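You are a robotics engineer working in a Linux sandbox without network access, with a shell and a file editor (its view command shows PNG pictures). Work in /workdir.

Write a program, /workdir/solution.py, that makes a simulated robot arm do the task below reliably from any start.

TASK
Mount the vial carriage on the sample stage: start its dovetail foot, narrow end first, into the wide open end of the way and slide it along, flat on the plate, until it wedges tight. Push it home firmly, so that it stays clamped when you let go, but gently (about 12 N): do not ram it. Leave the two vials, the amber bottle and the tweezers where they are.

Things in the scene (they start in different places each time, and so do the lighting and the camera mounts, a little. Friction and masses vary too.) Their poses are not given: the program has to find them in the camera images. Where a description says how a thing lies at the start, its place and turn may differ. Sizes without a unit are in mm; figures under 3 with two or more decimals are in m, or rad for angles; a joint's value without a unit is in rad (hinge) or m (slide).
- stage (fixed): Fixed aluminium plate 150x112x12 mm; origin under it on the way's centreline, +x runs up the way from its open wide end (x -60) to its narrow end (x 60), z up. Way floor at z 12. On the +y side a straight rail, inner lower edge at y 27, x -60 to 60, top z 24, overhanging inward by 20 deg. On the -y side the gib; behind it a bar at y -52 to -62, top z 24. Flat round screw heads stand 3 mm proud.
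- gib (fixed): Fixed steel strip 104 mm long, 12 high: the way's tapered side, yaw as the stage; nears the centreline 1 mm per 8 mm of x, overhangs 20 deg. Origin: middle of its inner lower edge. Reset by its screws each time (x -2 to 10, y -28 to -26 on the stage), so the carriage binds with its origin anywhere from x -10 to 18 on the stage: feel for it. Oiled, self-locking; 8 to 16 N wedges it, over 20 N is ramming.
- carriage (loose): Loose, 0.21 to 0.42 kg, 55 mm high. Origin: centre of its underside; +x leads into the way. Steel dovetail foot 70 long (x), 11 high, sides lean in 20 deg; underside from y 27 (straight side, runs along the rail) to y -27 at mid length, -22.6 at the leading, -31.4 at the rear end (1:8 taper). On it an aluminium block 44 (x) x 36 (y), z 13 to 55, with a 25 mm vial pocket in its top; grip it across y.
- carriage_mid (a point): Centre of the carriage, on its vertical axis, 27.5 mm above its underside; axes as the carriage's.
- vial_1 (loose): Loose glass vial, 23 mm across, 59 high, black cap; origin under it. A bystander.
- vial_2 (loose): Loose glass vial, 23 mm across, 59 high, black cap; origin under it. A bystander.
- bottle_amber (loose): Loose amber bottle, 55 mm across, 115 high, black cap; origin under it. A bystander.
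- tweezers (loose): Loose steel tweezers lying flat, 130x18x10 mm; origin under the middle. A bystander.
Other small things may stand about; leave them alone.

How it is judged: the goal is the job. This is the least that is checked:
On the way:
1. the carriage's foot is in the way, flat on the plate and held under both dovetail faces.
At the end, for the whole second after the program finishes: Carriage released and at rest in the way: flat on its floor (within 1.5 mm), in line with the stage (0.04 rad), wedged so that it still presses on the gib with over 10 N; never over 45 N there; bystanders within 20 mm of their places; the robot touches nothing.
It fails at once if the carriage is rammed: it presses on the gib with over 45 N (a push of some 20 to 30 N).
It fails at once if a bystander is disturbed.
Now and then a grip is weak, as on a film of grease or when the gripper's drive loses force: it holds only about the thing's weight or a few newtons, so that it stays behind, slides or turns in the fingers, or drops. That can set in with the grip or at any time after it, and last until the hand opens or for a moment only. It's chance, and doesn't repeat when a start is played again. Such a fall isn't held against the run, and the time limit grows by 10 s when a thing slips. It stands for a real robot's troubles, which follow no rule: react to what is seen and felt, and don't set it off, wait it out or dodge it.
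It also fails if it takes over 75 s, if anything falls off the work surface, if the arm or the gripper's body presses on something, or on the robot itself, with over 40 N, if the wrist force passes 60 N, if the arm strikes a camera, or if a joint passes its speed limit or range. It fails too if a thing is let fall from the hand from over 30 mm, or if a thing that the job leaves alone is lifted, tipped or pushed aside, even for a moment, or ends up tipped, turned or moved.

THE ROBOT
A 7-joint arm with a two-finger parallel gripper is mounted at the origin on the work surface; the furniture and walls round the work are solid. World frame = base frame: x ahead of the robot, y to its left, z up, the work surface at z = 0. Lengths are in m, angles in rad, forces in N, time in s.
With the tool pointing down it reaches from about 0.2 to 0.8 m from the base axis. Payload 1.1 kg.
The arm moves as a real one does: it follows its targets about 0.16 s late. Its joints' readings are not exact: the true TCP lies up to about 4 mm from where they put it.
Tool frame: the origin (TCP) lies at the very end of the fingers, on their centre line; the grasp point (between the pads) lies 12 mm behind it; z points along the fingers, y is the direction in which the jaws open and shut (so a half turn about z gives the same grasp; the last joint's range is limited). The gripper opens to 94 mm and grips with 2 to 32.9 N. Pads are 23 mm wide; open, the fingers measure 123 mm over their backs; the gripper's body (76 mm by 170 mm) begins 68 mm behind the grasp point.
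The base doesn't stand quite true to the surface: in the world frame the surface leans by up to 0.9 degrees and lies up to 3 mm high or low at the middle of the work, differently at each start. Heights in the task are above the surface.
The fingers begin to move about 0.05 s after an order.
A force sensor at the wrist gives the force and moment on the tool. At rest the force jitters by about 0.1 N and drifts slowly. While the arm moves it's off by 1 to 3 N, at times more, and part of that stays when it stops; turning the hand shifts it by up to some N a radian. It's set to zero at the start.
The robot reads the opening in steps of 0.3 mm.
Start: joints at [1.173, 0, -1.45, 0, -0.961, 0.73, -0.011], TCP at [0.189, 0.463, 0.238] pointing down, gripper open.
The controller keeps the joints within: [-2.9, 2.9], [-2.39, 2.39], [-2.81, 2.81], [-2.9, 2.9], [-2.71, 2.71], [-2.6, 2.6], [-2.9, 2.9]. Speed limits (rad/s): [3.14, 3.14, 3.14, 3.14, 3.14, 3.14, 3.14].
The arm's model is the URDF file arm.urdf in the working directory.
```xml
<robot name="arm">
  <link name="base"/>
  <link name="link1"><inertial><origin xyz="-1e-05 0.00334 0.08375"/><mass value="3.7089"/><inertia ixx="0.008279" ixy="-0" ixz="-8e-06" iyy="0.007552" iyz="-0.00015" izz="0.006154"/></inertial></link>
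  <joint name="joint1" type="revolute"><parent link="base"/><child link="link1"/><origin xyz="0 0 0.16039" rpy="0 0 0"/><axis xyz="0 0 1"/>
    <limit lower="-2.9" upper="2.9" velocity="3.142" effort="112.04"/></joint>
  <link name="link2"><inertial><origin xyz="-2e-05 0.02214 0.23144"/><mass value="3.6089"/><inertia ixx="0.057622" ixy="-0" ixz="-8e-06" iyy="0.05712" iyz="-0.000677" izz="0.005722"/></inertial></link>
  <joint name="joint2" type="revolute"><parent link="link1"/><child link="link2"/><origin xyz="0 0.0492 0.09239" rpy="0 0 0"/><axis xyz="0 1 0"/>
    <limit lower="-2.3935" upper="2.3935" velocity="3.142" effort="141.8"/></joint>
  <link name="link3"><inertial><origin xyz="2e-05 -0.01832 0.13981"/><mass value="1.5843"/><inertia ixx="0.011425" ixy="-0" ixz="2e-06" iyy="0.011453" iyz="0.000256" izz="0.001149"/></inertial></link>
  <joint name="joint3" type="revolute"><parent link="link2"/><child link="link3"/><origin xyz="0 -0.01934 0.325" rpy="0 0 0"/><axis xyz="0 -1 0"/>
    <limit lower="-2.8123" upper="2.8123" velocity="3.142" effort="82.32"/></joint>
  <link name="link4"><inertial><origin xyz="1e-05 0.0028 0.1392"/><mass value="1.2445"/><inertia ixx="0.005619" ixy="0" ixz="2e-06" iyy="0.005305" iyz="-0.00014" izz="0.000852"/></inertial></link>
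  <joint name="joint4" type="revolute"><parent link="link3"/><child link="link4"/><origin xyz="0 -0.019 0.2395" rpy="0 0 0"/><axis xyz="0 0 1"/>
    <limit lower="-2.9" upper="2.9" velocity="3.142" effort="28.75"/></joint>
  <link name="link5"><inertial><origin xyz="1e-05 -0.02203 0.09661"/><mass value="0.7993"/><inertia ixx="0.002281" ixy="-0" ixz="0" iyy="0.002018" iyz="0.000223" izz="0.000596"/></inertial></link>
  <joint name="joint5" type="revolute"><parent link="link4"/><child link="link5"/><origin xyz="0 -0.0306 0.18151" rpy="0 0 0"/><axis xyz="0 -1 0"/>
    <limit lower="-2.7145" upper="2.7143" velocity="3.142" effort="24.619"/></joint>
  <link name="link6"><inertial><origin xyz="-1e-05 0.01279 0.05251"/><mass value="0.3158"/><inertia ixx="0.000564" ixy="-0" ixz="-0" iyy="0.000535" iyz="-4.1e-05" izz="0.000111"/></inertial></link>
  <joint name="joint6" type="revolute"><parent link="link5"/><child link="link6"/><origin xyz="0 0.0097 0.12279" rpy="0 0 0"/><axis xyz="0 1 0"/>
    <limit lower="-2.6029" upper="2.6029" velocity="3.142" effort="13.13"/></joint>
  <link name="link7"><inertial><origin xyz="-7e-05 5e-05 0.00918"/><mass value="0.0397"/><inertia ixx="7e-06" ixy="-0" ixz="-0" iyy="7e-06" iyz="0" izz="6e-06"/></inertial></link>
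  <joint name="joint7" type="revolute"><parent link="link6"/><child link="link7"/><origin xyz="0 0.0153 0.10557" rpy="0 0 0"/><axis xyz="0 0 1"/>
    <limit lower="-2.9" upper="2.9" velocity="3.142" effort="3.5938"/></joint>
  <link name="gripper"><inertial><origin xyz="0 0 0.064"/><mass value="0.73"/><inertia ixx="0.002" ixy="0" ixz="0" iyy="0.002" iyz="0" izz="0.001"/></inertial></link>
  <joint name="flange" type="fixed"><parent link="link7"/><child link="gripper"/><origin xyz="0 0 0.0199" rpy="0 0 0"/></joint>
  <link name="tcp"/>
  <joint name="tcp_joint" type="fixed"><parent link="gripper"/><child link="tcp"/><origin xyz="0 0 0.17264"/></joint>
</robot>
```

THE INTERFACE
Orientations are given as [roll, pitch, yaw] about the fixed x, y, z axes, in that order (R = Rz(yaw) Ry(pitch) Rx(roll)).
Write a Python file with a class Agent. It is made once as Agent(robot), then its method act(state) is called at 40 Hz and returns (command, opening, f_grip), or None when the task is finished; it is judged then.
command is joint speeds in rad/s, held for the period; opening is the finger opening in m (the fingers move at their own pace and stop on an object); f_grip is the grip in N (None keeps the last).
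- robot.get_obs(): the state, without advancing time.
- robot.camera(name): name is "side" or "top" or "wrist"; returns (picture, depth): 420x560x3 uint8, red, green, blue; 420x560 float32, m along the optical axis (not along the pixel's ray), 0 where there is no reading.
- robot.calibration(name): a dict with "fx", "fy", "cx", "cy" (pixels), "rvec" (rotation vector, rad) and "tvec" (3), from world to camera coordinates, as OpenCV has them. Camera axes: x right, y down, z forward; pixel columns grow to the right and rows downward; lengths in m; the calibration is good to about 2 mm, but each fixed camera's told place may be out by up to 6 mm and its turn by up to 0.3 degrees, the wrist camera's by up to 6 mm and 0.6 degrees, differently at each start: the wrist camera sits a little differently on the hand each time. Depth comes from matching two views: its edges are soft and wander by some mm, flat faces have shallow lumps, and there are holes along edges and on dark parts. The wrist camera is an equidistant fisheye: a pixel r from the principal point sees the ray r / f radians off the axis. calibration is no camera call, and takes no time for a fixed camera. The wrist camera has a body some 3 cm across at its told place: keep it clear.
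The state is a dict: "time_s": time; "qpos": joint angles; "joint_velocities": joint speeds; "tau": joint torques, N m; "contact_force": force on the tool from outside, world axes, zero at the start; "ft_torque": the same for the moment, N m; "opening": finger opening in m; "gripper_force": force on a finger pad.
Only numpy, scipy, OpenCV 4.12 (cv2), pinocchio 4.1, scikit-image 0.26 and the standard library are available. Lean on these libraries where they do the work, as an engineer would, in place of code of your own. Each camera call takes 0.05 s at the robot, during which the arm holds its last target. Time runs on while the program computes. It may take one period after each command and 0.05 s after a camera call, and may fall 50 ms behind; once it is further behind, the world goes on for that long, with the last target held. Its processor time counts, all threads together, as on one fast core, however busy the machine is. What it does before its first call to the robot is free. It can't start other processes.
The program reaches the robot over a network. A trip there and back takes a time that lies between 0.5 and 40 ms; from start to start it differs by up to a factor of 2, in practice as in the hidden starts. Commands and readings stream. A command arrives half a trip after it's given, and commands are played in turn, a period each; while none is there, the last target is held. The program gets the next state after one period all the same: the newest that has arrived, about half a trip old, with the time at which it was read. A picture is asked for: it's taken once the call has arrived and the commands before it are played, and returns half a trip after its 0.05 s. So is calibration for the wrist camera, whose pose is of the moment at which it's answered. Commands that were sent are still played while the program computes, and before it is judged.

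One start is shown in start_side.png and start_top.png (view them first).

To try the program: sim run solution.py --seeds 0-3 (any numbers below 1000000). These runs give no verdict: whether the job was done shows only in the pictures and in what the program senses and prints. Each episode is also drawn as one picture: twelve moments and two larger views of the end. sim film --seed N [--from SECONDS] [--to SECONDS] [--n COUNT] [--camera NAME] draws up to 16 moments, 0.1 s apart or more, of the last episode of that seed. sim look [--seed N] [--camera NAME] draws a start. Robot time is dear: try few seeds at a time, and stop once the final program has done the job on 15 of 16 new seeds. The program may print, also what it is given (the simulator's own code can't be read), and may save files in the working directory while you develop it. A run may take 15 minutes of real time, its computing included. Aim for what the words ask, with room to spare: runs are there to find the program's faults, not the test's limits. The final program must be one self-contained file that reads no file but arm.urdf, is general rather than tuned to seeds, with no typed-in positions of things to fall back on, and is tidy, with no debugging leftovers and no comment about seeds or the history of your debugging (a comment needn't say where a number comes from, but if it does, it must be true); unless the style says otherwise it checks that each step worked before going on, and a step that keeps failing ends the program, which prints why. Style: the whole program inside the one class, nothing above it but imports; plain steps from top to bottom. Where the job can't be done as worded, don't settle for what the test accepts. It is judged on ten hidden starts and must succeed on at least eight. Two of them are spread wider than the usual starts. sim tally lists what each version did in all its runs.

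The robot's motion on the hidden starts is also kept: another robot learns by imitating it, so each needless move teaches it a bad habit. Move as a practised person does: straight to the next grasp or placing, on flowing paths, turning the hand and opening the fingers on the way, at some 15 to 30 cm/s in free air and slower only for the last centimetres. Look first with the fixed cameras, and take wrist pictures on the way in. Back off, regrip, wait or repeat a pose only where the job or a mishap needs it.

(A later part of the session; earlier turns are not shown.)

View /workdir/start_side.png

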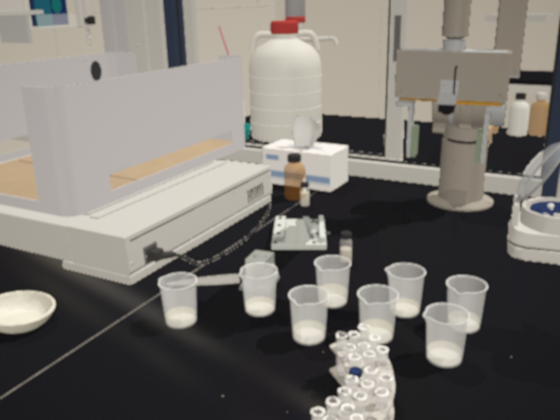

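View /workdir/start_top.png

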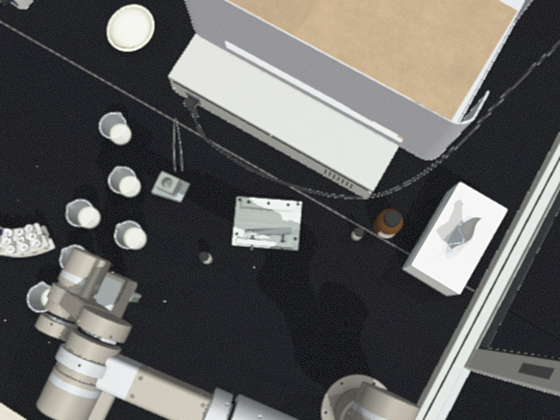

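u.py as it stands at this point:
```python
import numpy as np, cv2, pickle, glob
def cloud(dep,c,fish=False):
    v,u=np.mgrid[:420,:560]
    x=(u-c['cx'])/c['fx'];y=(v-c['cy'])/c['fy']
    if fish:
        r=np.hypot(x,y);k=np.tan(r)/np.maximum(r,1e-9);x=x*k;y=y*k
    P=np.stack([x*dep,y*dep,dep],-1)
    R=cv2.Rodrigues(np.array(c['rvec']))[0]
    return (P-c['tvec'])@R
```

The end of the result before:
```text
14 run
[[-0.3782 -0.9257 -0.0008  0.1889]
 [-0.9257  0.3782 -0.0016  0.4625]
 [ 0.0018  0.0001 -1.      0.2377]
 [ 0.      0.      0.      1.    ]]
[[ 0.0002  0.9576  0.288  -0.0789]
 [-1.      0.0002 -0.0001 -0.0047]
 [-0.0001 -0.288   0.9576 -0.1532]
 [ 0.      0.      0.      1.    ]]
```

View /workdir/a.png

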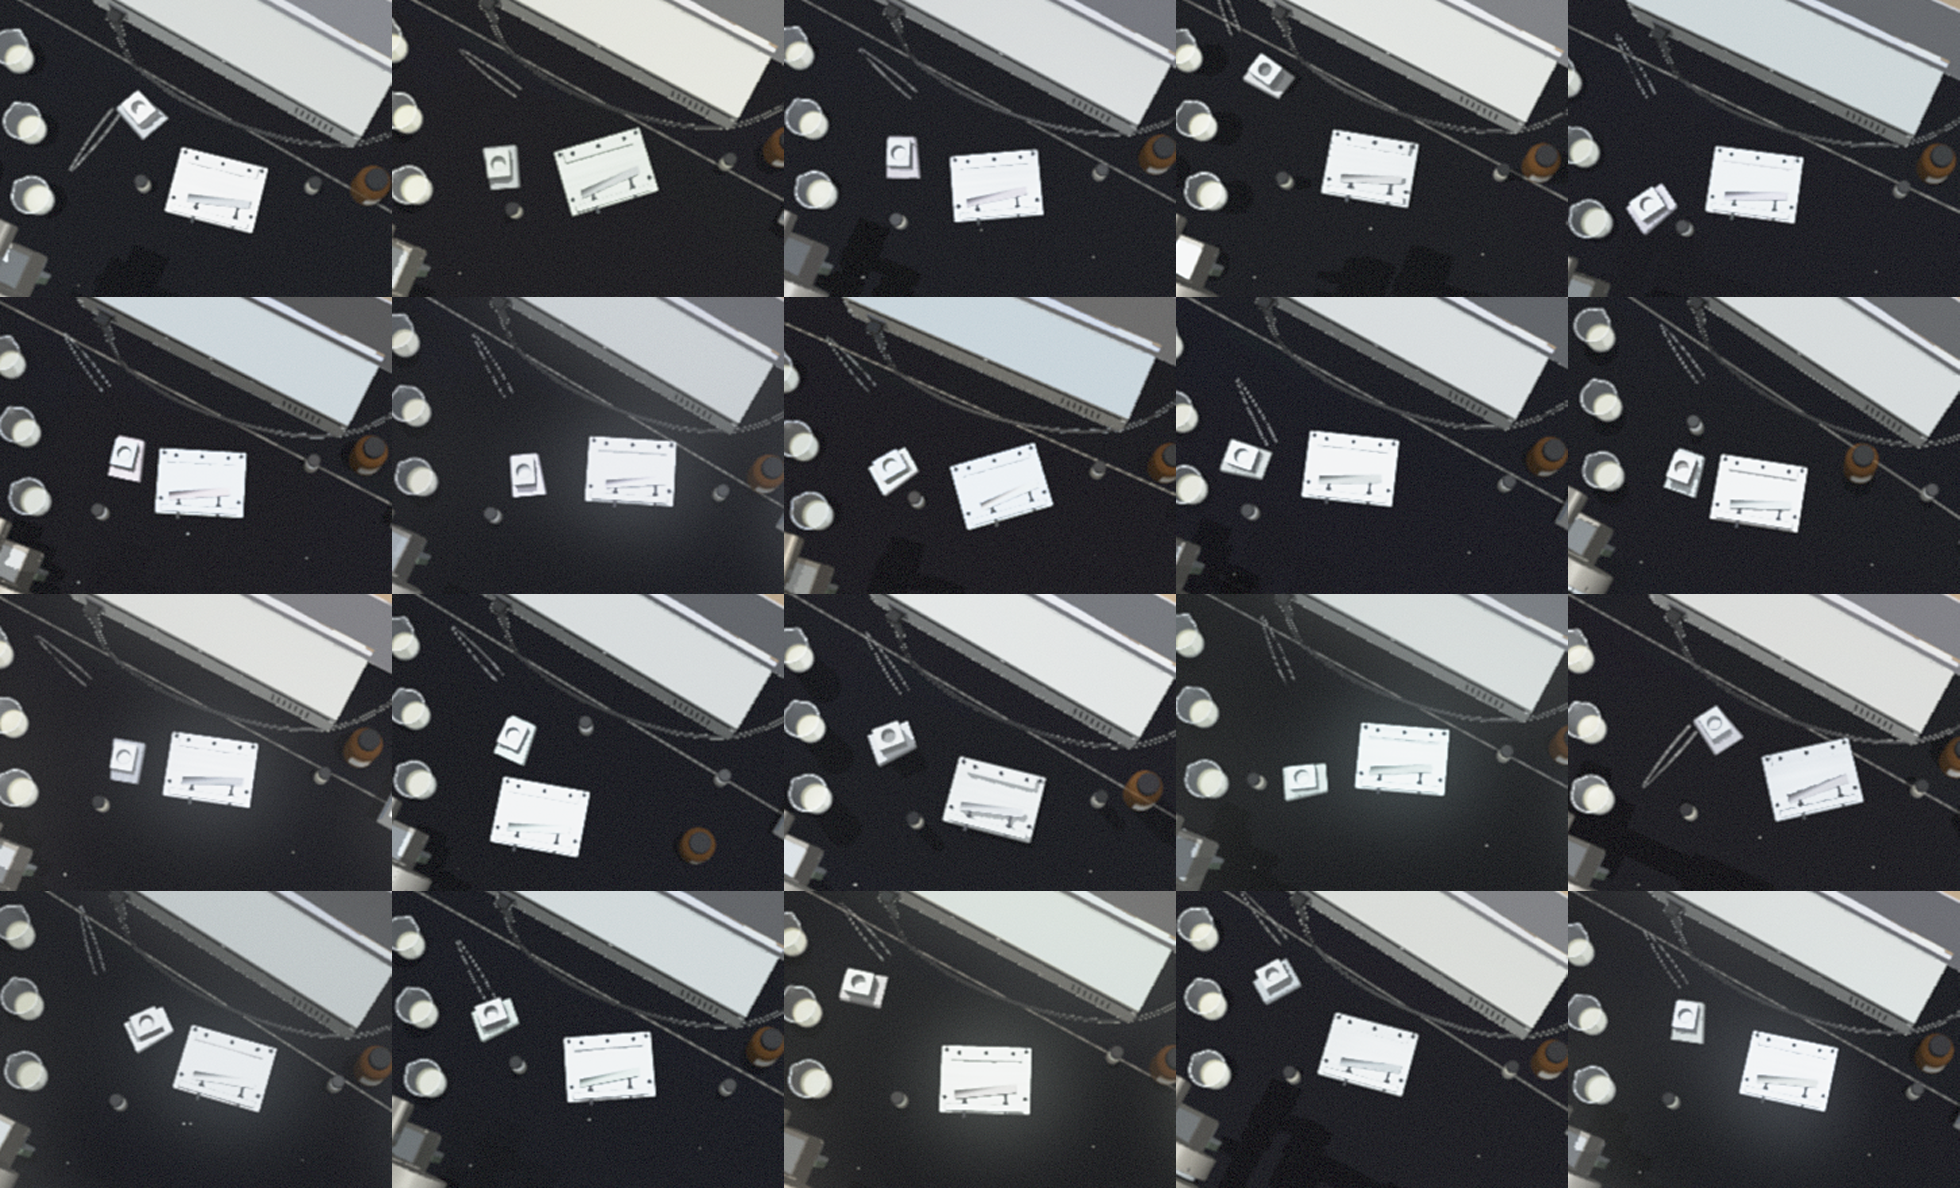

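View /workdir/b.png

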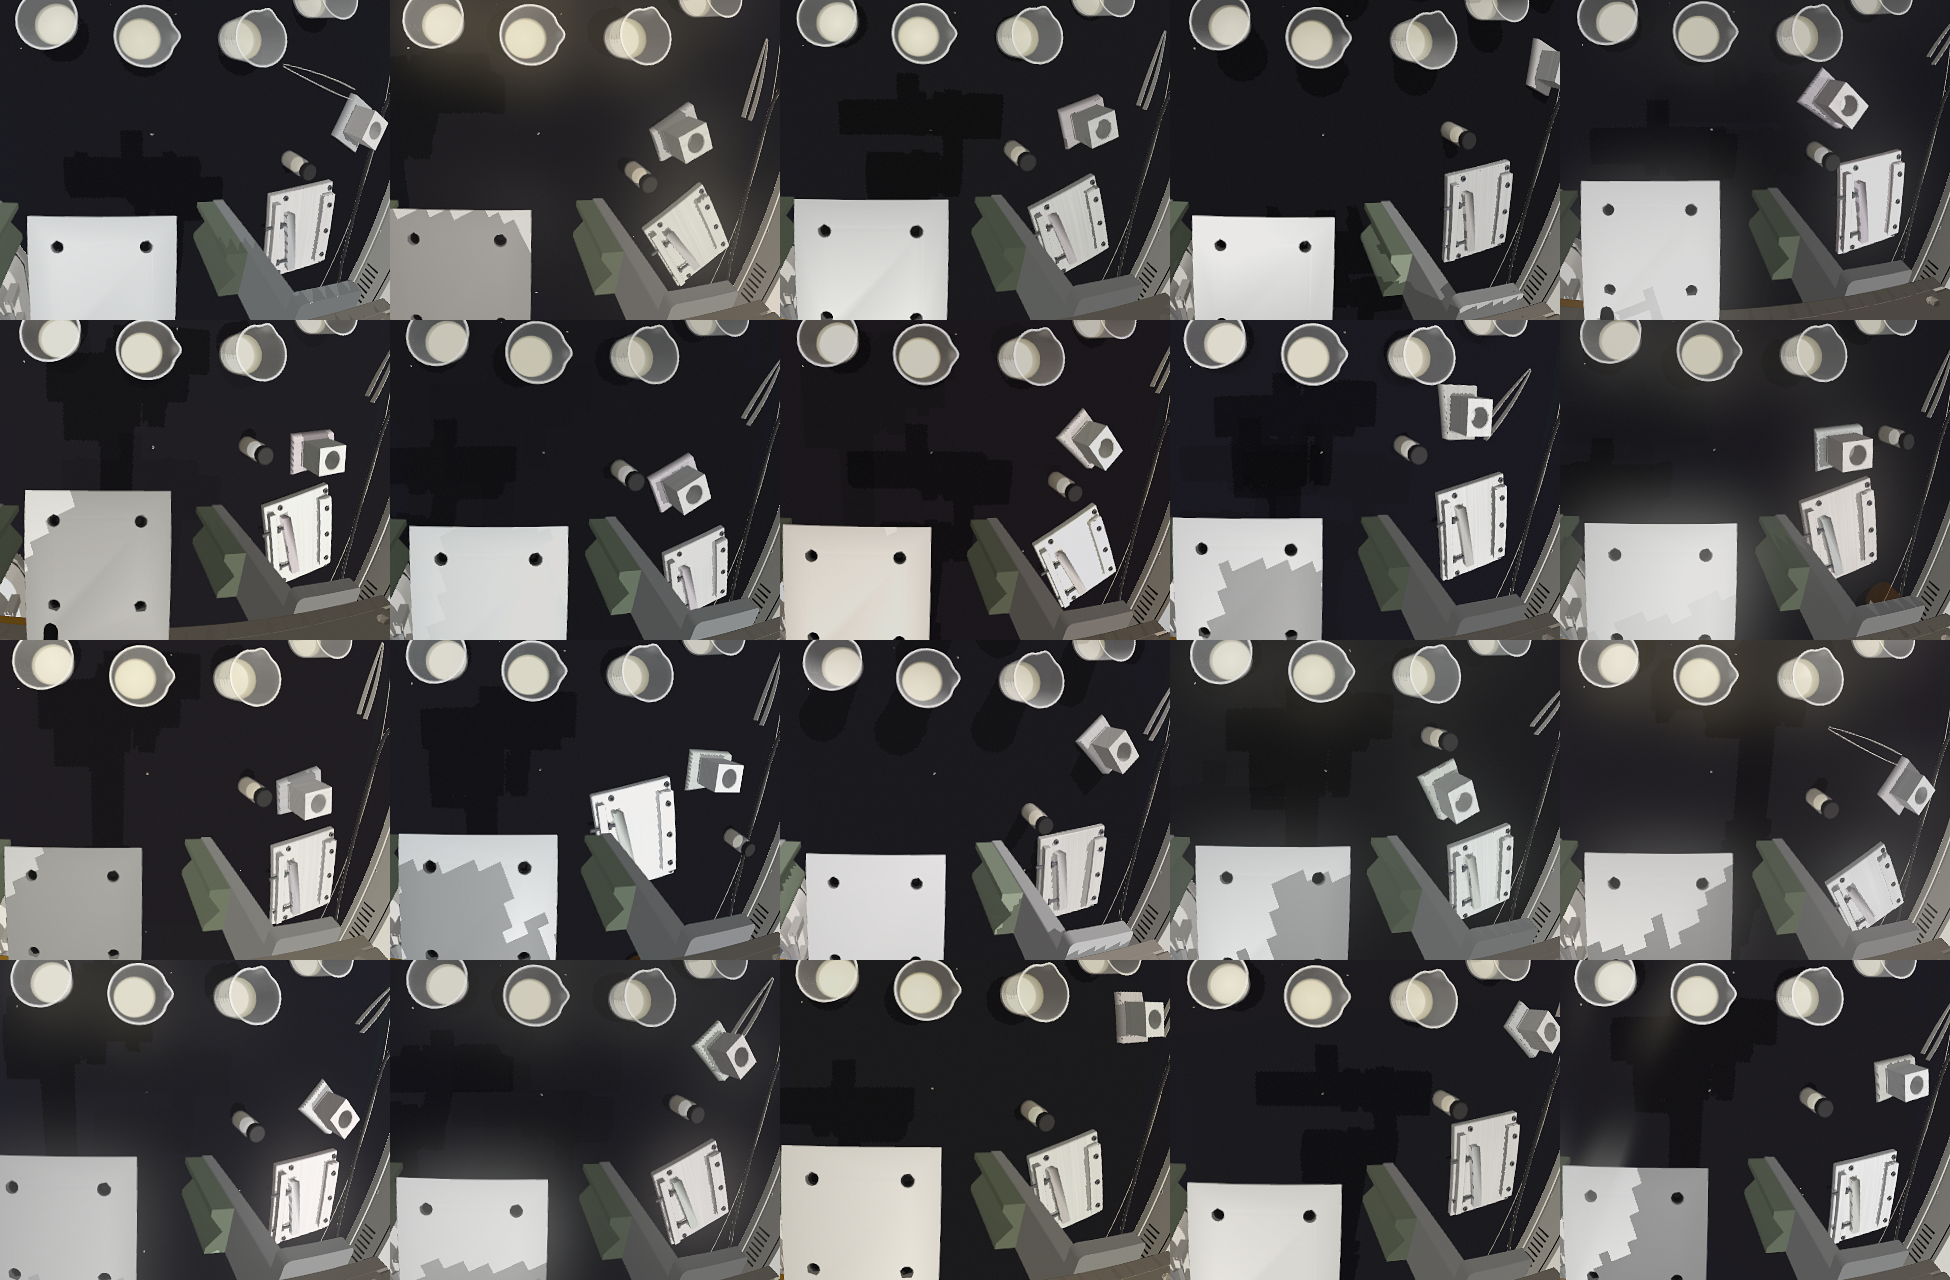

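```bash
cd /workdir; cat > t1.py <<'E'
from u import *
import time
def rough(d):
    (im,dep),c=d['top']
    P=cloud(dep,c);g=im.mean(2)
    ok=(dep>0)&(np.abs(P[...,2])<.02)&(np.hypot(P[...,0]-.4,P[...,1]-.2)<.35)&(g<70)
    Q=P[ok][::7]
    for tol in(.02,.008,.005):
        A=np.c_[Q[:,:2],np.ones(len(Q))];pl=np.linalg.lstsq(A,Q[:,2],rcond=None)[0];Q=Q[np.abs(A@pl-Q[:,2])<tol]
    H=P[...,2]-P[...,:2]@pl[:2]-pl[2]
    m=cv2.morphologyEx((g>100).astype('uint8'),cv2.MORPH_CLOSE,np.ones((3,3)))
    m=cv2.morphologyEx(m,cv2.MORPH_OPEN,np.ones((5,5)))
    n,L=cv2.connectedComponents(m);out=[]
    for i in range(1,n):
        k=(L==i)&(dep>0)
        if k.sum()<200 or k.sum()>6000:continue
        h=np.percentile(H[k],[50,90])
        if not .005<h[1]<.07:continue
        (x,y),(a,b),an=cv2.minAreaRect((P[k][:,:2]*1000).astype('float32'))
        if a<b:a,b,an=b,a,an+90
        out.append(np.round([x,y,a,b,an,*h*1000,k.sum()]))
    return pl,out
if __name__=='__main__':
  np.set_printoptions(suppress=True,linewidth=200)
  for f in sorted(glob.glob('data/p_*')):
    pl,out=rough(pickle.load(open(f,'rb')))
    print(f,pl.round(4))
    for o in out:
        if o[0]<700 and -100<o[1]<440: print('   ',o)
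E
python t1.py
```

```text
data/p_1799221612_919.pkl [-0.0003  0.0078  0.0034]
    [532. 335.  78.  56.  47.  24.  43. 709.]
    [ 400.  203.  155.  117.   76.   14.   23. 3369.]
    [ 37.  59.  65.  27. 159.   8.  18. 317.]
data/p_1799221612_923.pkl [-0.0121  0.0026  0.007 ]
    [ 399.  191.  154.  117.  106.   13.   20. 3330.]
    [408. 367.  76.  56.   5.  25.  45. 719.]
data/p_1799221612_926.pkl [ 0.0177  0.0009 -0.0091]
    [440. 360.  73.  56.   2.  25.  44. 703.]
    [ 388.  199.  155.  118.   94.   14.   21. 3277.]
data/p_1799221613_924.pkl [ 0.006   0.0121 -0.0027]
    [592. 410.  79.  55.  54.  25.  46. 675.]
    [ 422.  232.  155.  117.   78.   14.   21. 3200.]
data/p_1799221619_965.pkl [-0.0119 -0.0012  0.0007]
    [ 419.  236.  155.  116.   78.   15.   22. 3337.]
    [393. 412.  75.  60. 122.  19.  47. 796.]
data/p_1799221619_968.pkl [ 0.0003  0.0139 -0.0035]
    [446. 345.  77.  58. 173.  27.  44. 715.]
    [ 399.  218.  155.  118.   85.   12.   20. 3201.]
data/p_1799221705_1036.pkl [-0.0048 -0.0009  0.0112]
    [ 405.  142.  154.  119.   88.   14.   21. 3235.]
    [392. 320.  76.  58.   7.  26.  45. 719.]
data/p_1799221705_1037.pkl [-0.0039  0.0008 -0.004 ]
    [ 397.  185.  156.  119.  101.   14.   22. 3266.]
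    [443. 369.  80.  57. 122.  24.  44. 738.]
data/p_1799221705_1039.pkl [0.0125 0.0146 0.0006]
    [ 410.  239.  154.  117.   83.   14.   23. 3386.]
    [425. 414.  74.  53.  77.  21.  45. 729.]
    [ 42.  42. 126.  43. 141.  13.  21. 671.]
data/p_1799221709_1038.pkl [-0.0076 -0.0075  0.0081]
    [401. 373.  75.  58. 169.  34.  48. 736.]
    [ 376.  245.  155.  116.   86.   14.   22. 3231.]
data/p_1799221712_1068.pkl [-0.0072  0.0096  0.0032]
    [ 410.  182.  156.  117.   80.   14.   21. 3212.]
    [427. 327.  73.  58. 171.  28.  49. 705.]
data/p_1799221712_1074.pkl [ 0.0136 -0.0055 -0.0129]
    [464. 349.  79.  62. 160.  19.  44. 672.]
    [ 329.  301.  157.  117.   81.   15.   23. 3311.]
data/p_1799221714_1071.pkl [ 0.0036 -0.0054 -0.0071]
    [472. 380.  75.  65. 113.  27.  47. 756.]
    [ 375.  202.  155.  118.   77.   14.   21. 3343.]
data/p_1799221716_1092.pkl [-0.0045  0.0044 -0.0014]
    [ 418.  183.  157.  119.   84.   14.   20. 3355.]
    [383. 349.  79.  56.  98.  27.  44. 756.]
data/p_1799221718_1100.pkl [ 0.0089 -0.0065  0.0072]
    [493. 313.  76.  55.  39.  20.  45. 681.]
    [ 409.  149.  154.  118.  103.   12.   20. 3335.]
    [ 36.  62.  57.  21. 151.  12.  16. 236.]
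data/p_1799221722_1103.pkl [ 0.0018  0.0132 -0.0016]
    [471. 316.  74.  65. 117.  17.  44. 781.]
    [ 408.  183.  154.  118.   77.   13.   20. 3340.]
    [ 47.  46. 107.  31. 141.  15.  27. 537.]
data/p_1799221723_1116.pkl [-0.0026 -0.0107  0.009 ]
    [490. 392.  75.  64. 111.  27.  43. 717.]
    [ 401.  190.  155.  117.   93.   15.   22. 3200.]
data/p_1799221723_1119.pkl [0.0007 0.0098 0.0022]
    [535. 429.  77.  56.  77.  29.  49. 740.]
    [ 372.  222.  155.  117.   87.   15.   22. 3420.]
data/p_1799221727_1132.pkl [ 0.0141  0.0043 -0.0129]
    [551. 419.  74.  60. 123.  30.  47. 726.]
    [ 432.  247.  156.  118.   79.   13.   20. 3144.]
data/p_1799221728_1140.pkl [ 0.0101  0.0099 -0.0091]
    [498. 362.  74.  57.   1.  27.  45. 689.]
    [ 413.  186.  156.  118.   78.   14.   21. 3221.]
    [ 49.  47. 105.  35. 140.  13.  29. 413.]
```

```bash
cd /workdir; cat > ex1.py <<'E'
import numpy as np, pickle, time, os, sys, pinocchio as pin
sys.path.insert(0,'/workdir')
from t1 import rough
from scipy.spatial.transform import Rotation as Ro
class Agent:
    def __init__(s, robot):
        s.r=robot;s.m=pin.buildModelFromUrdf('arm.urdf');s.d=s.m.createData();s.f=s.m.getFrameId('tcp');s.g=s.run();s.log=[];s.pics=[];s.op=.094
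    def act(s, st):
        s.st=st
        v=next(s.g,None)
        if v is None:
            pickle.dump((s.log,s.pics),open('data/e_%d.pkl'%os.getpid(),'wb'));print(os.getpid());return None
        s.log.append((st,s.q.copy()))
        return v,s.op,30
    def fk(s,q):
        pin.framesForwardKinematics(s.m,s.d,q);return s.d.oMf[s.f].copy()
    def step(s,p,yaw):
        R=Ro.from_euler('xyz',[np.pi,0,yaw+np.pi]).as_matrix();q=s.q.copy()
        for i in range(3):
            T=s.fk(q);J=pin.computeFrameJacobian(s.m,s.d,q,s.f,pin.LOCAL_WORLD_ALIGNED)
            e=np.r_[p-T.translation,pin.log3(R@T.rotation.T)];Ji=np.linalg.pinv(J)
            q+=Ji@e
        v=(q-s.q)*40;s.q=q;return v
    def move(s,p,yaw,T):
        p0,y0=s.p,s.y;n=int(T*40)
        for i in range(1,n+1):
            t=i/n;u=t**3*(10-15*t+6*t*t);yield s.step(p0+u*(p-p0),y0+u*(yaw-y0))
        s.p,s.y=p,yaw
        for i in range(20): yield np.zeros(7)
    def pic(s):
        s.pics.append((s.r.camera('wrist'),s.r.calibration('wrist'),s.st,s.q.copy()))
    def run(s):
        s.q=s.st['qpos'].copy();T=s.fk(s.q);s.p=T.translation;s.y=np.arctan2(-T.rotation[1,0],-T.rotation[0,0])
        d={'top':(s.r.camera('top'),s.r.calibration('top'))};s.pics.append(d);s.pic()
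        pl,out=rough(d)
        c=[o for o in out if 65<o[2]<85 and 48<o[3]<70 and o[6]>38 and o[1]<440][0];g=[o for o in out if 145<o[2]<165 and o[3]>105][0]
        y=np.radians((c[4]+120)%180-120);e=np.array([np.cos(y),np.sin(y),0])
        pc=np.r_[c[:2]/1000,0]
        s.op=.06
        yield from s.move(pc-.035*e+[0,0,.14],y,2.);s.pic()
        yield from s.move(pc-.045*e+[0,0,.09],y,.6);s.pic()
        y=np.radians(g[4]-180);e=np.array([np.cos(y),np.sin(y),0]);pc=np.r_[g[:2]/1000,0];s.op=.036
        yield from s.move(pc-.11*e+[0,0,.11],y,1.6);s.pic()
        yield from s.move(pc-.1*e+[0,0,.075],y,.6);s.pic()
E
sim run ex1.py --seeds 0-3
```

```text
seed 0: ran (8.42 s)
  peaks (forces smoothed over 0.04 s; joint_speed as a share of its limit): {'wrist_N': 0.95, 'joint_speed': 0.99}
  printed:
    1207
seed 1: ran (8.43 s)
  peaks (forces smoothed over 0.04 s; joint_speed as a share of its limit): {'wrist_N': 0.58, 'joint_speed': 0.47}
  printed:
    1206
seed 2: ran (8.42 s)
  peaks (forces smoothed over 0.04 s; joint_speed as a share of its limit): {'wrist_N': 0.98, 'joint_speed': 1.0}
  printed:
    1209
seed 3: ran (8.49 s, 0.06 s of it while the program computed)
  peaks (forces smoothed over 0.04 s; joint_speed as a share of its limit): {'wrist_N': 0.93, 'joint_speed': 0.54}
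  printed:
    1208
seed 0 drawn, picture: /workdir/pics/film_24_0.png
seed 1 drawn, picture: /workdir/pics/film_24_1.png
seed 2 drawn, picture: /workdir/pics/film_24_2.png
seed 3 drawn, picture: /workdir/pics/film_24_3.png
4 run
```

```bash
cd /workdir; cat > v2.py <<'E'
from u import *
import sys
rows=[]
for f in sys.argv[1:]:
    log,pics=pickle.load(open(f,'rb'));a=[];b=[]
    for (im,dep),c,st,q in pics[2:]:
        P=cloud(dep,c,True)
        h=cv2.applyColorMap(np.clip((P[...,2]+.01)/.08*255,0,255).astype('uint8'),cv2.COLORMAP_TURBO);h[dep==0]=0
        a.append(im[:300,40:520,::-1]);b.append(h[:300,40:520])
    rows+=[np.hstack(a),np.hstack(b)]
cv2.imwrite('a.png',np.vstack(rows))
E
python v2.py data/e_1207.pkl data/e_1206.pkl; cat > v3.py <<'E'
from u import *
import pinocchio as pin
np.set_printoptions(precision=2,suppress=True,linewidth=200)
m=pin.buildModelFromUrdf('arm.urdf');D=m.createData()
def fk(q):
    pin.framesForwardKinematics(m,D,q);return D.oMf[m.getFrameId('tcp')].translation.copy()*1000
log,pics=pickle.load(open('data/e_1206.pkl','rb'))
for st,q in log[::4]: print('%.3f'%st['time_s'],fk(q),fk(st['qpos'])-fk(q),(st['qpos']-q)*1000,st['contact_force'],st['opening'])
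E
python v3.py
```

View /workdir/a.png

View /workdir/pics/film_24_0.png

```text
0.000 [188.85 462.47 237.67] [-0.  0.  0.] [-0.07  1.73  1.77  0.1  -0.2   1.67 -0.08] [0. 0. 0.] 0.09387
0.208 [189.26 462.26 237.46] [-0.41  0.21  0.21] [ 0.84  1.84  2.31  0.1  -0.26  2.05 -1.57] [-0.13  0.01 -0.05] 0.089698
0.308 [191.05 461.3  236.51] [-2.21  1.18  1.17] [ 4.91  2.28  4.7   0.1  -0.52  3.72 -8.18] [ 0.03  0.17 -0.09] 0.07181799999999999
0.408 [194.96 459.21 234.44] [-5.92  3.7   3.28] [ 13.74   3.06   9.8    0.1   -1.15   5.73 -19.07] [-0.07  0.08 -0.12] 0.061388
0.508 [201.38 455.78 231.04] [-10.38   7.25   7.53] [ 24.75   2.54  17.98   0.13  -2.31   8.8  -32.93] [-0.41  0.63  0.56] 0.06019599999999999
0.608 [210.44 450.94 226.24] [-14.4    9.7   10.85] [ 34.24   1.56  23.96   0.12  -4.18  12.19 -48.63] [-0.15  0.5  -0.21] 0.05989799999999999
0.708 [222.02 444.74 220.09] [-18.57  11.13  12.08] [ 43.19   0.48  25.58   0.13  -5.62  15.58 -64.56] [-0.75  0.1  -0.84] 0.05989799999999999
0.808 [235.82 437.36 212.78] [-22.46  12.96  13.62] [ 51.98  -1.45  27.02   0.11  -7.19  18.4  -79.55] [-0.74 -0.17  0.29] 0.05989799999999999
0.908 [251.37 429.05 204.54] [-25.89  14.9   15.58] [ 59.94  -4.93  27.82   0.12  -9.29  20.31 -92.26] [-0.98  0.57 -0.4 ] 0.05989799999999999
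1.008 [268.08 420.11 195.68] [-28.44  16.43  17.86] [  65.83  -10.97   26.72    0.12  -11.57   21.17 -101.89] [-1.75 -0.87  0.32] 0.05989799999999999
1.108 [285.31 410.9  186.55] [-29.84  17.47  20.67] [  69.05  -19.75   23.89    0.11  -13.76   20.97 -107.87] [-2.27 -0.08 -0.44] 0.05989799999999999
1.208 [302.36 401.79 177.51] [-29.94  18.    22.68] [  69.35  -27.65   20.17    0.11  -15.49   19.8  -109.82] [-1.83 -0.47 -0.67] 0.05989799999999999
1.308 [318.57 393.12 168.92] [-28.94  17.6   22.45] [  66.7   -31.8    15.52    0.1   -16.61   17.85 -107.58] [-2.64 -0.21  1.06] 0.05989799999999999
1.408 [333.31 385.24 161.11] [-26.84  16.5   21.29] [  61.43  -33.88   10.87    0.1   -16.86   15.4  -101.22] [-2.19 -0.52 -0.3 ] 0.05989799999999999
1.508 [346.05 378.43 154.35] [-23.69  14.83  19.63] [ 53.94 -34.06   6.98   0.08 -16.15  12.69 -90.97] [-3.19 -0.49  0.13] 0.05989799999999999
1.608 [356.41 372.89 148.87] [-19.7   12.7   17.57] [ 44.84 -32.29   4.16   0.09 -14.49   9.93 -77.45] [-3.91  0.59 -0.91] 0.05989799999999999
1.708 [364.15 368.75 144.76] [-15.18  10.23  15.2 ] [ 34.81 -28.79   2.48   0.09 -12.11   7.36 -61.6 ] [-4.   -0.86 -0.51] 0.05989799999999999
1.808 [369.28 366.01 142.04] [-10.51   7.62  12.67] [ 24.63 -24.12   1.68   0.08  -9.24   5.03 -44.69] [-4.23  0.16  0.25] 0.05989799999999999
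1.908 [372.05 364.53 140.57] [-6.19  5.    9.69] [ 15.12 -18.37   1.18   0.09  -6.07   3.07 -28.2 ] [-3.55 -0.36  0.59] 0.05989799999999999
2.008 [373.04 364.   140.05] [-2.72  2.68  6.  ] [  7.26 -11.04   0.97   0.09  -3.11   1.52 -14.28] [-3.85 -0.46 -0.36] 0.05989799999999999
2.108 [373.13 363.95 140.  ] [-0.58  1.13  3.2 ] [ 2.27 -5.4   0.96  0.09 -1.19  0.57 -5.17] [-4.32 -0.03 -0.42] 0.05989799999999999
2.208 [373.13 363.95 140.  ] [0.19 0.57 1.85] [ 0.46 -2.68  0.98  0.1  -0.34  0.19 -1.43] [-4.18 -0.25 -0.34] 0.05989799999999999
2.308 [373.13 363.95 140.  ] [0.33 0.49 1.35] [ 0.16 -1.67  0.98  0.09 -0.03  0.07 -0.31] [-4.28 -0.01  0.01] 0.05989799999999999
2.408 [373.13 363.95 140.  ] [0.34 0.49 1.12] [ 0.16 -1.23  0.97  0.1   0.08  0.03 -0.02] [-4.37 -0.13 -0.12] 0.05989799999999999
2.508 [373.13 363.95 140.  ] [0.34 0.49 0.99] [ 0.16 -0.96  0.98  0.1   0.15  0.01  0.04] [-4.59  0.15 -0.16] 0.05989799999999999
2.608 [373.13 363.95 139.97] [0.34 0.49 0.93] [ 0.15 -0.79  1.04  0.1   0.15  0.06  0.03] [-4.5   0.19 -0.17] 0.05989799999999999
2.767 [372.49 363.89 136.77] [0.99 0.55 4.05] [-0.63 -1.44  6.98  0.1  -1.7   4.86 -0.74] [-4.54 -0.07 -0.1 ] 0.05989799999999999
2.867 [370.39 363.71 126.24] [ 3.53  1.16 14.14] [-3.16 -4.32 25.4   0.09 -7.21 18.63 -3.09] [-4.46  0.33  0.39] 0.05989799999999999
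2.967 [367.38 363.45 111.11] [ 6.29  1.18 23.84] [ -6.84  -8.61  41.74   0.1  -13.07  31.78  -5.11] [-4.65 -0.1   0.84] 0.05989799999999999
3.067 [364.69 363.21  97.61] [ 7.36 -0.13 25.17] [-10.15 -10.78  42.77   0.09 -15.19  34.2   -5.64] [-4.75 -0.27  0.39] 0.05989799999999999
3.167 [363.33 363.09  90.8 ] [ 6.28 -2.07 17.06] [-11.44  -8.17  28.39   0.1  -11.34  24.13  -4.05] [-4.39 -0.45 -0.08] 0.05989799999999999
3.267 [363.17 363.08  90.  ] [ 3.26 -2.48  6.22] [-7.96 -2.96 10.51  0.1  -4.86 10.12 -1.71] [-4.39 -0.22 -0.75] 0.05989799999999999
3.367 [363.17 363.08  90.  ] [ 1.47 -1.67  1.34] [-4.4  -0.45  2.51  0.1  -1.31  3.   -0.5 ] [-4.73 -0.14 -0.18] 0.05989799999999999
3.467 [363.17 363.08  90.  ] [ 1.19 -0.37  0.87] [-2.21 -0.3   1.5   0.1   0.03  0.7  -0.13] [-4.2  -0.22  0.27] 0.05989799999999999
3.567 [363.17 363.08  90.  ] [0.96 0.26 0.89] [-1.01 -0.31  1.5   0.09  0.29  0.11 -0.02] [-4.19 -0.13 -0.35] 0.05989799999999999
3.667 [363.17 363.08  90.  ] [0.76 0.5  0.88] [-0.4  -0.3   1.49  0.09  0.29 -0.01  0.  ] [-4.16  0.05 -0.18] 0.05989799999999999
3.767 [363.17 363.08  90.  ] [0.66 0.62 0.89] [-0.12 -0.3   1.5   0.11  0.3  -0.02 -0.04] [-4.21  0.04 -0.48] 0.05989799999999999
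3.917 [363.19 362.8   90.08] [0.59 0.93 0.8 ] [ 0.42  0.28  1.9   0.09  0.53  0.04 -5.39] [-4.11  0.23 -0.13] 0.055428
4.017 [363.29 361.6   90.45] [0.49 2.14 0.44] [  2.23   2.74   3.68   0.1    1.54   0.36 -25.98] [-4.29 -0.02 -0.26] 0.040229999999999995
4.117 [363.5  359.07  91.21] [-0.26  4.13 -1.07] [  6.06   7.95   5.83   0.1    3.69   1.02 -61.8 ] [-4.   -0.1   0.02] 0.036356
4.217 [363.84 355.07  92.41] [-1.34  7.4  -3.53] [  12.17   16.14    9.      0.1     7.11    1.27 -106.74] [-4.44 -0.51  0.  ] 0.036058
4.317 [364.29 349.66  94.04] [-2.85 11.74 -5.78] [  20.45   24.2    12.21    0.14   11.69    1.85 -153.71] [-4.65  0.3  -0.17] 0.036058
4.417 [364.83 343.09  96.03] [-3.37 15.24 -6.52] [  26.42   29.08   15.24    0.12   15.07    2.17 -196.17] [-4.73 -0.02  0.23] 0.036058
4.517 [365.44 335.7   98.25] [-3.64 17.16 -6.95] [  29.99   32.28   17.28    0.1    16.39    2.38 -229.06] [-4.87  0.98  0.18] 0.036058
4.617 [366.09 327.97 100.59] [-3.67 18.27 -7.17] [  32.17   33.98   18.17    0.11   17.28    2.35 -248.87] [-5.48  1.02  0.09] 0.036058
4.717 [366.72 320.35 102.88] [-3.59 18.53 -7.15] [  32.99   34.03   17.9     0.1    17.44    2.14 -253.61] [-5.8   1.38 -0.01] 0.036058
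4.817 [367.3  313.32 105.  ] [-3.42 17.94 -6.88] [  32.38   32.43   16.59    0.09   16.92    1.81 -242.83] [-6.37  2.28 -0.29] 0.036058
4.917 [367.8  307.28 106.82] [-3.17 16.57 -6.38] [  30.37   29.41   14.43    0.08   15.76    1.42 -217.63] [-6.78  2.87 -0.55] 0.036058
5.017 [368.2  302.56 108.25] [-2.88 14.57 -5.7 ] [  27.14   25.29   11.73    0.1    14.08    1.03 -180.6 ] [-6.68  2.97  0.69] 0.036058
5.117 [368.47 299.3  109.23] [-2.57 12.13 -4.92] [  23.04   20.53    8.71    0.08   12.05    0.68 -135.77] [-6.52  3.77  0.21] 0.036058
5.217 [368.62 297.47 109.78] [-2.26  9.58 -4.12] [ 18.59  15.68   5.75   0.09   9.94   0.38 -88.7 ] [-6.51  4.6  -0.13] 0.036058
5.317 [368.67 296.8  109.98] [-2.    7.29 -3.42] [ 14.54  11.44   3.19   0.09   8.06   0.15 -46.41] [-6.74  4.39  0.46] 0.036058
5.417 [368.68 296.74 110.  ] [-1.84  5.55 -2.91] [ 11.48   8.43   1.47   0.11   6.38  -0.05 -17.3 ] [-6.39  4.47 -0.33] 0.036058
5.517 [368.68 296.74 110.  ] [-1.43  3.67 -1.93] [ 7.87  5.48  0.9   0.09  3.85 -0.04 -5.03] [-6.48  4.52  0.25] 0.036058
5.617 [368.68 296.74 110.  ] [-0.62  2.36 -0.81] [ 4.64  2.93  0.88  0.1   2.46 -0.04 -1.27] [-6.85  4.84 -0.07] 0.036058
5.717 [368.68 296.74 110.  ] [-0.04  1.47 -0.07] [ 2.41  1.25  0.89  0.1   1.6  -0.04 -0.25] [-6.83  4.72 -0.22] 0.036058
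5.817 [368.68 296.74 110.  ] [0.3  0.93 0.34] [ 1.07  0.32  0.89  0.1   1.07 -0.04 -0.01] [-6.67  4.58 -0.19] 0.036058
5.917 [368.68 296.73 109.98] [0.46 0.64 0.57] [ 0.38 -0.18  0.93  0.1   0.74 -0.01  0.04] [-6.81  4.42 -0.15] 0.036058
6.075 [368.86 296.12 107.74] [0.34 1.07 2.93] [ 1.25 -1.73  4.58  0.11 -1.25  3.2   1.29] [-6.89  4.64  0.11] 0.036058
6.175 [369.44 294.09 100.37] [-0.01  3.02 10.  ] [ 4.94 -6.15 15.79  0.11 -7.   12.25  5.44] [-6.99  4.81  0.19] 0.036058
6.275 [370.27 291.18  89.78] [-1.18  4.35 17.46] [  8.73 -13.12  25.73   0.11 -15.53  21.05  10.64] [-6.73  4.87  0.5 ] 0.036058
6.375 [371.02 288.59  80.33] [-1.05  4.92 20.59] [  9.57 -19.21  26.65   0.1  -17.42  22.83  10.66] [-7.1   4.96  0.29] 0.036058
6.475 [371.39 287.28  75.56] [-0.31  3.75 15.32] [  6.66 -15.86  18.24   0.1  -11.95  16.06   7.57] [-5.74  4.48 -0.45] 0.036058
6.575 [371.44 287.13  75.  ] [-0.33  1.22  6.52] [ 2.41 -7.74  6.86  0.1  -5.57  6.77  3.45] [-6.87  4.96 -0.03] 0.036058
6.675 [371.44 287.13  75.  ] [-0.14  0.11  2.07] [ 0.28 -2.92  1.74  0.1  -2.04  2.01  1.26] [-6.55  4.46 -0.15] 0.036058
6.775 [371.44 287.13  75.  ] [0.41 0.27 1.25] [-0.15 -1.57  1.17  0.09 -0.59  0.46  0.49] [-6.48  4.68  0.26] 0.036058
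6.875 [371.44 287.13  75.  ] [0.62 0.42 1.14] [-0.16 -1.27  1.19  0.1  -0.13  0.08  0.23] [-6.51  4.92  0.16] 0.036058
6.975 [371.44 287.13  75.  ] [0.65 0.45 1.04] [-0.15 -1.06  1.17  0.1   0.03 -0.01  0.12] [-6.67  4.7   0.22] 0.036058
```

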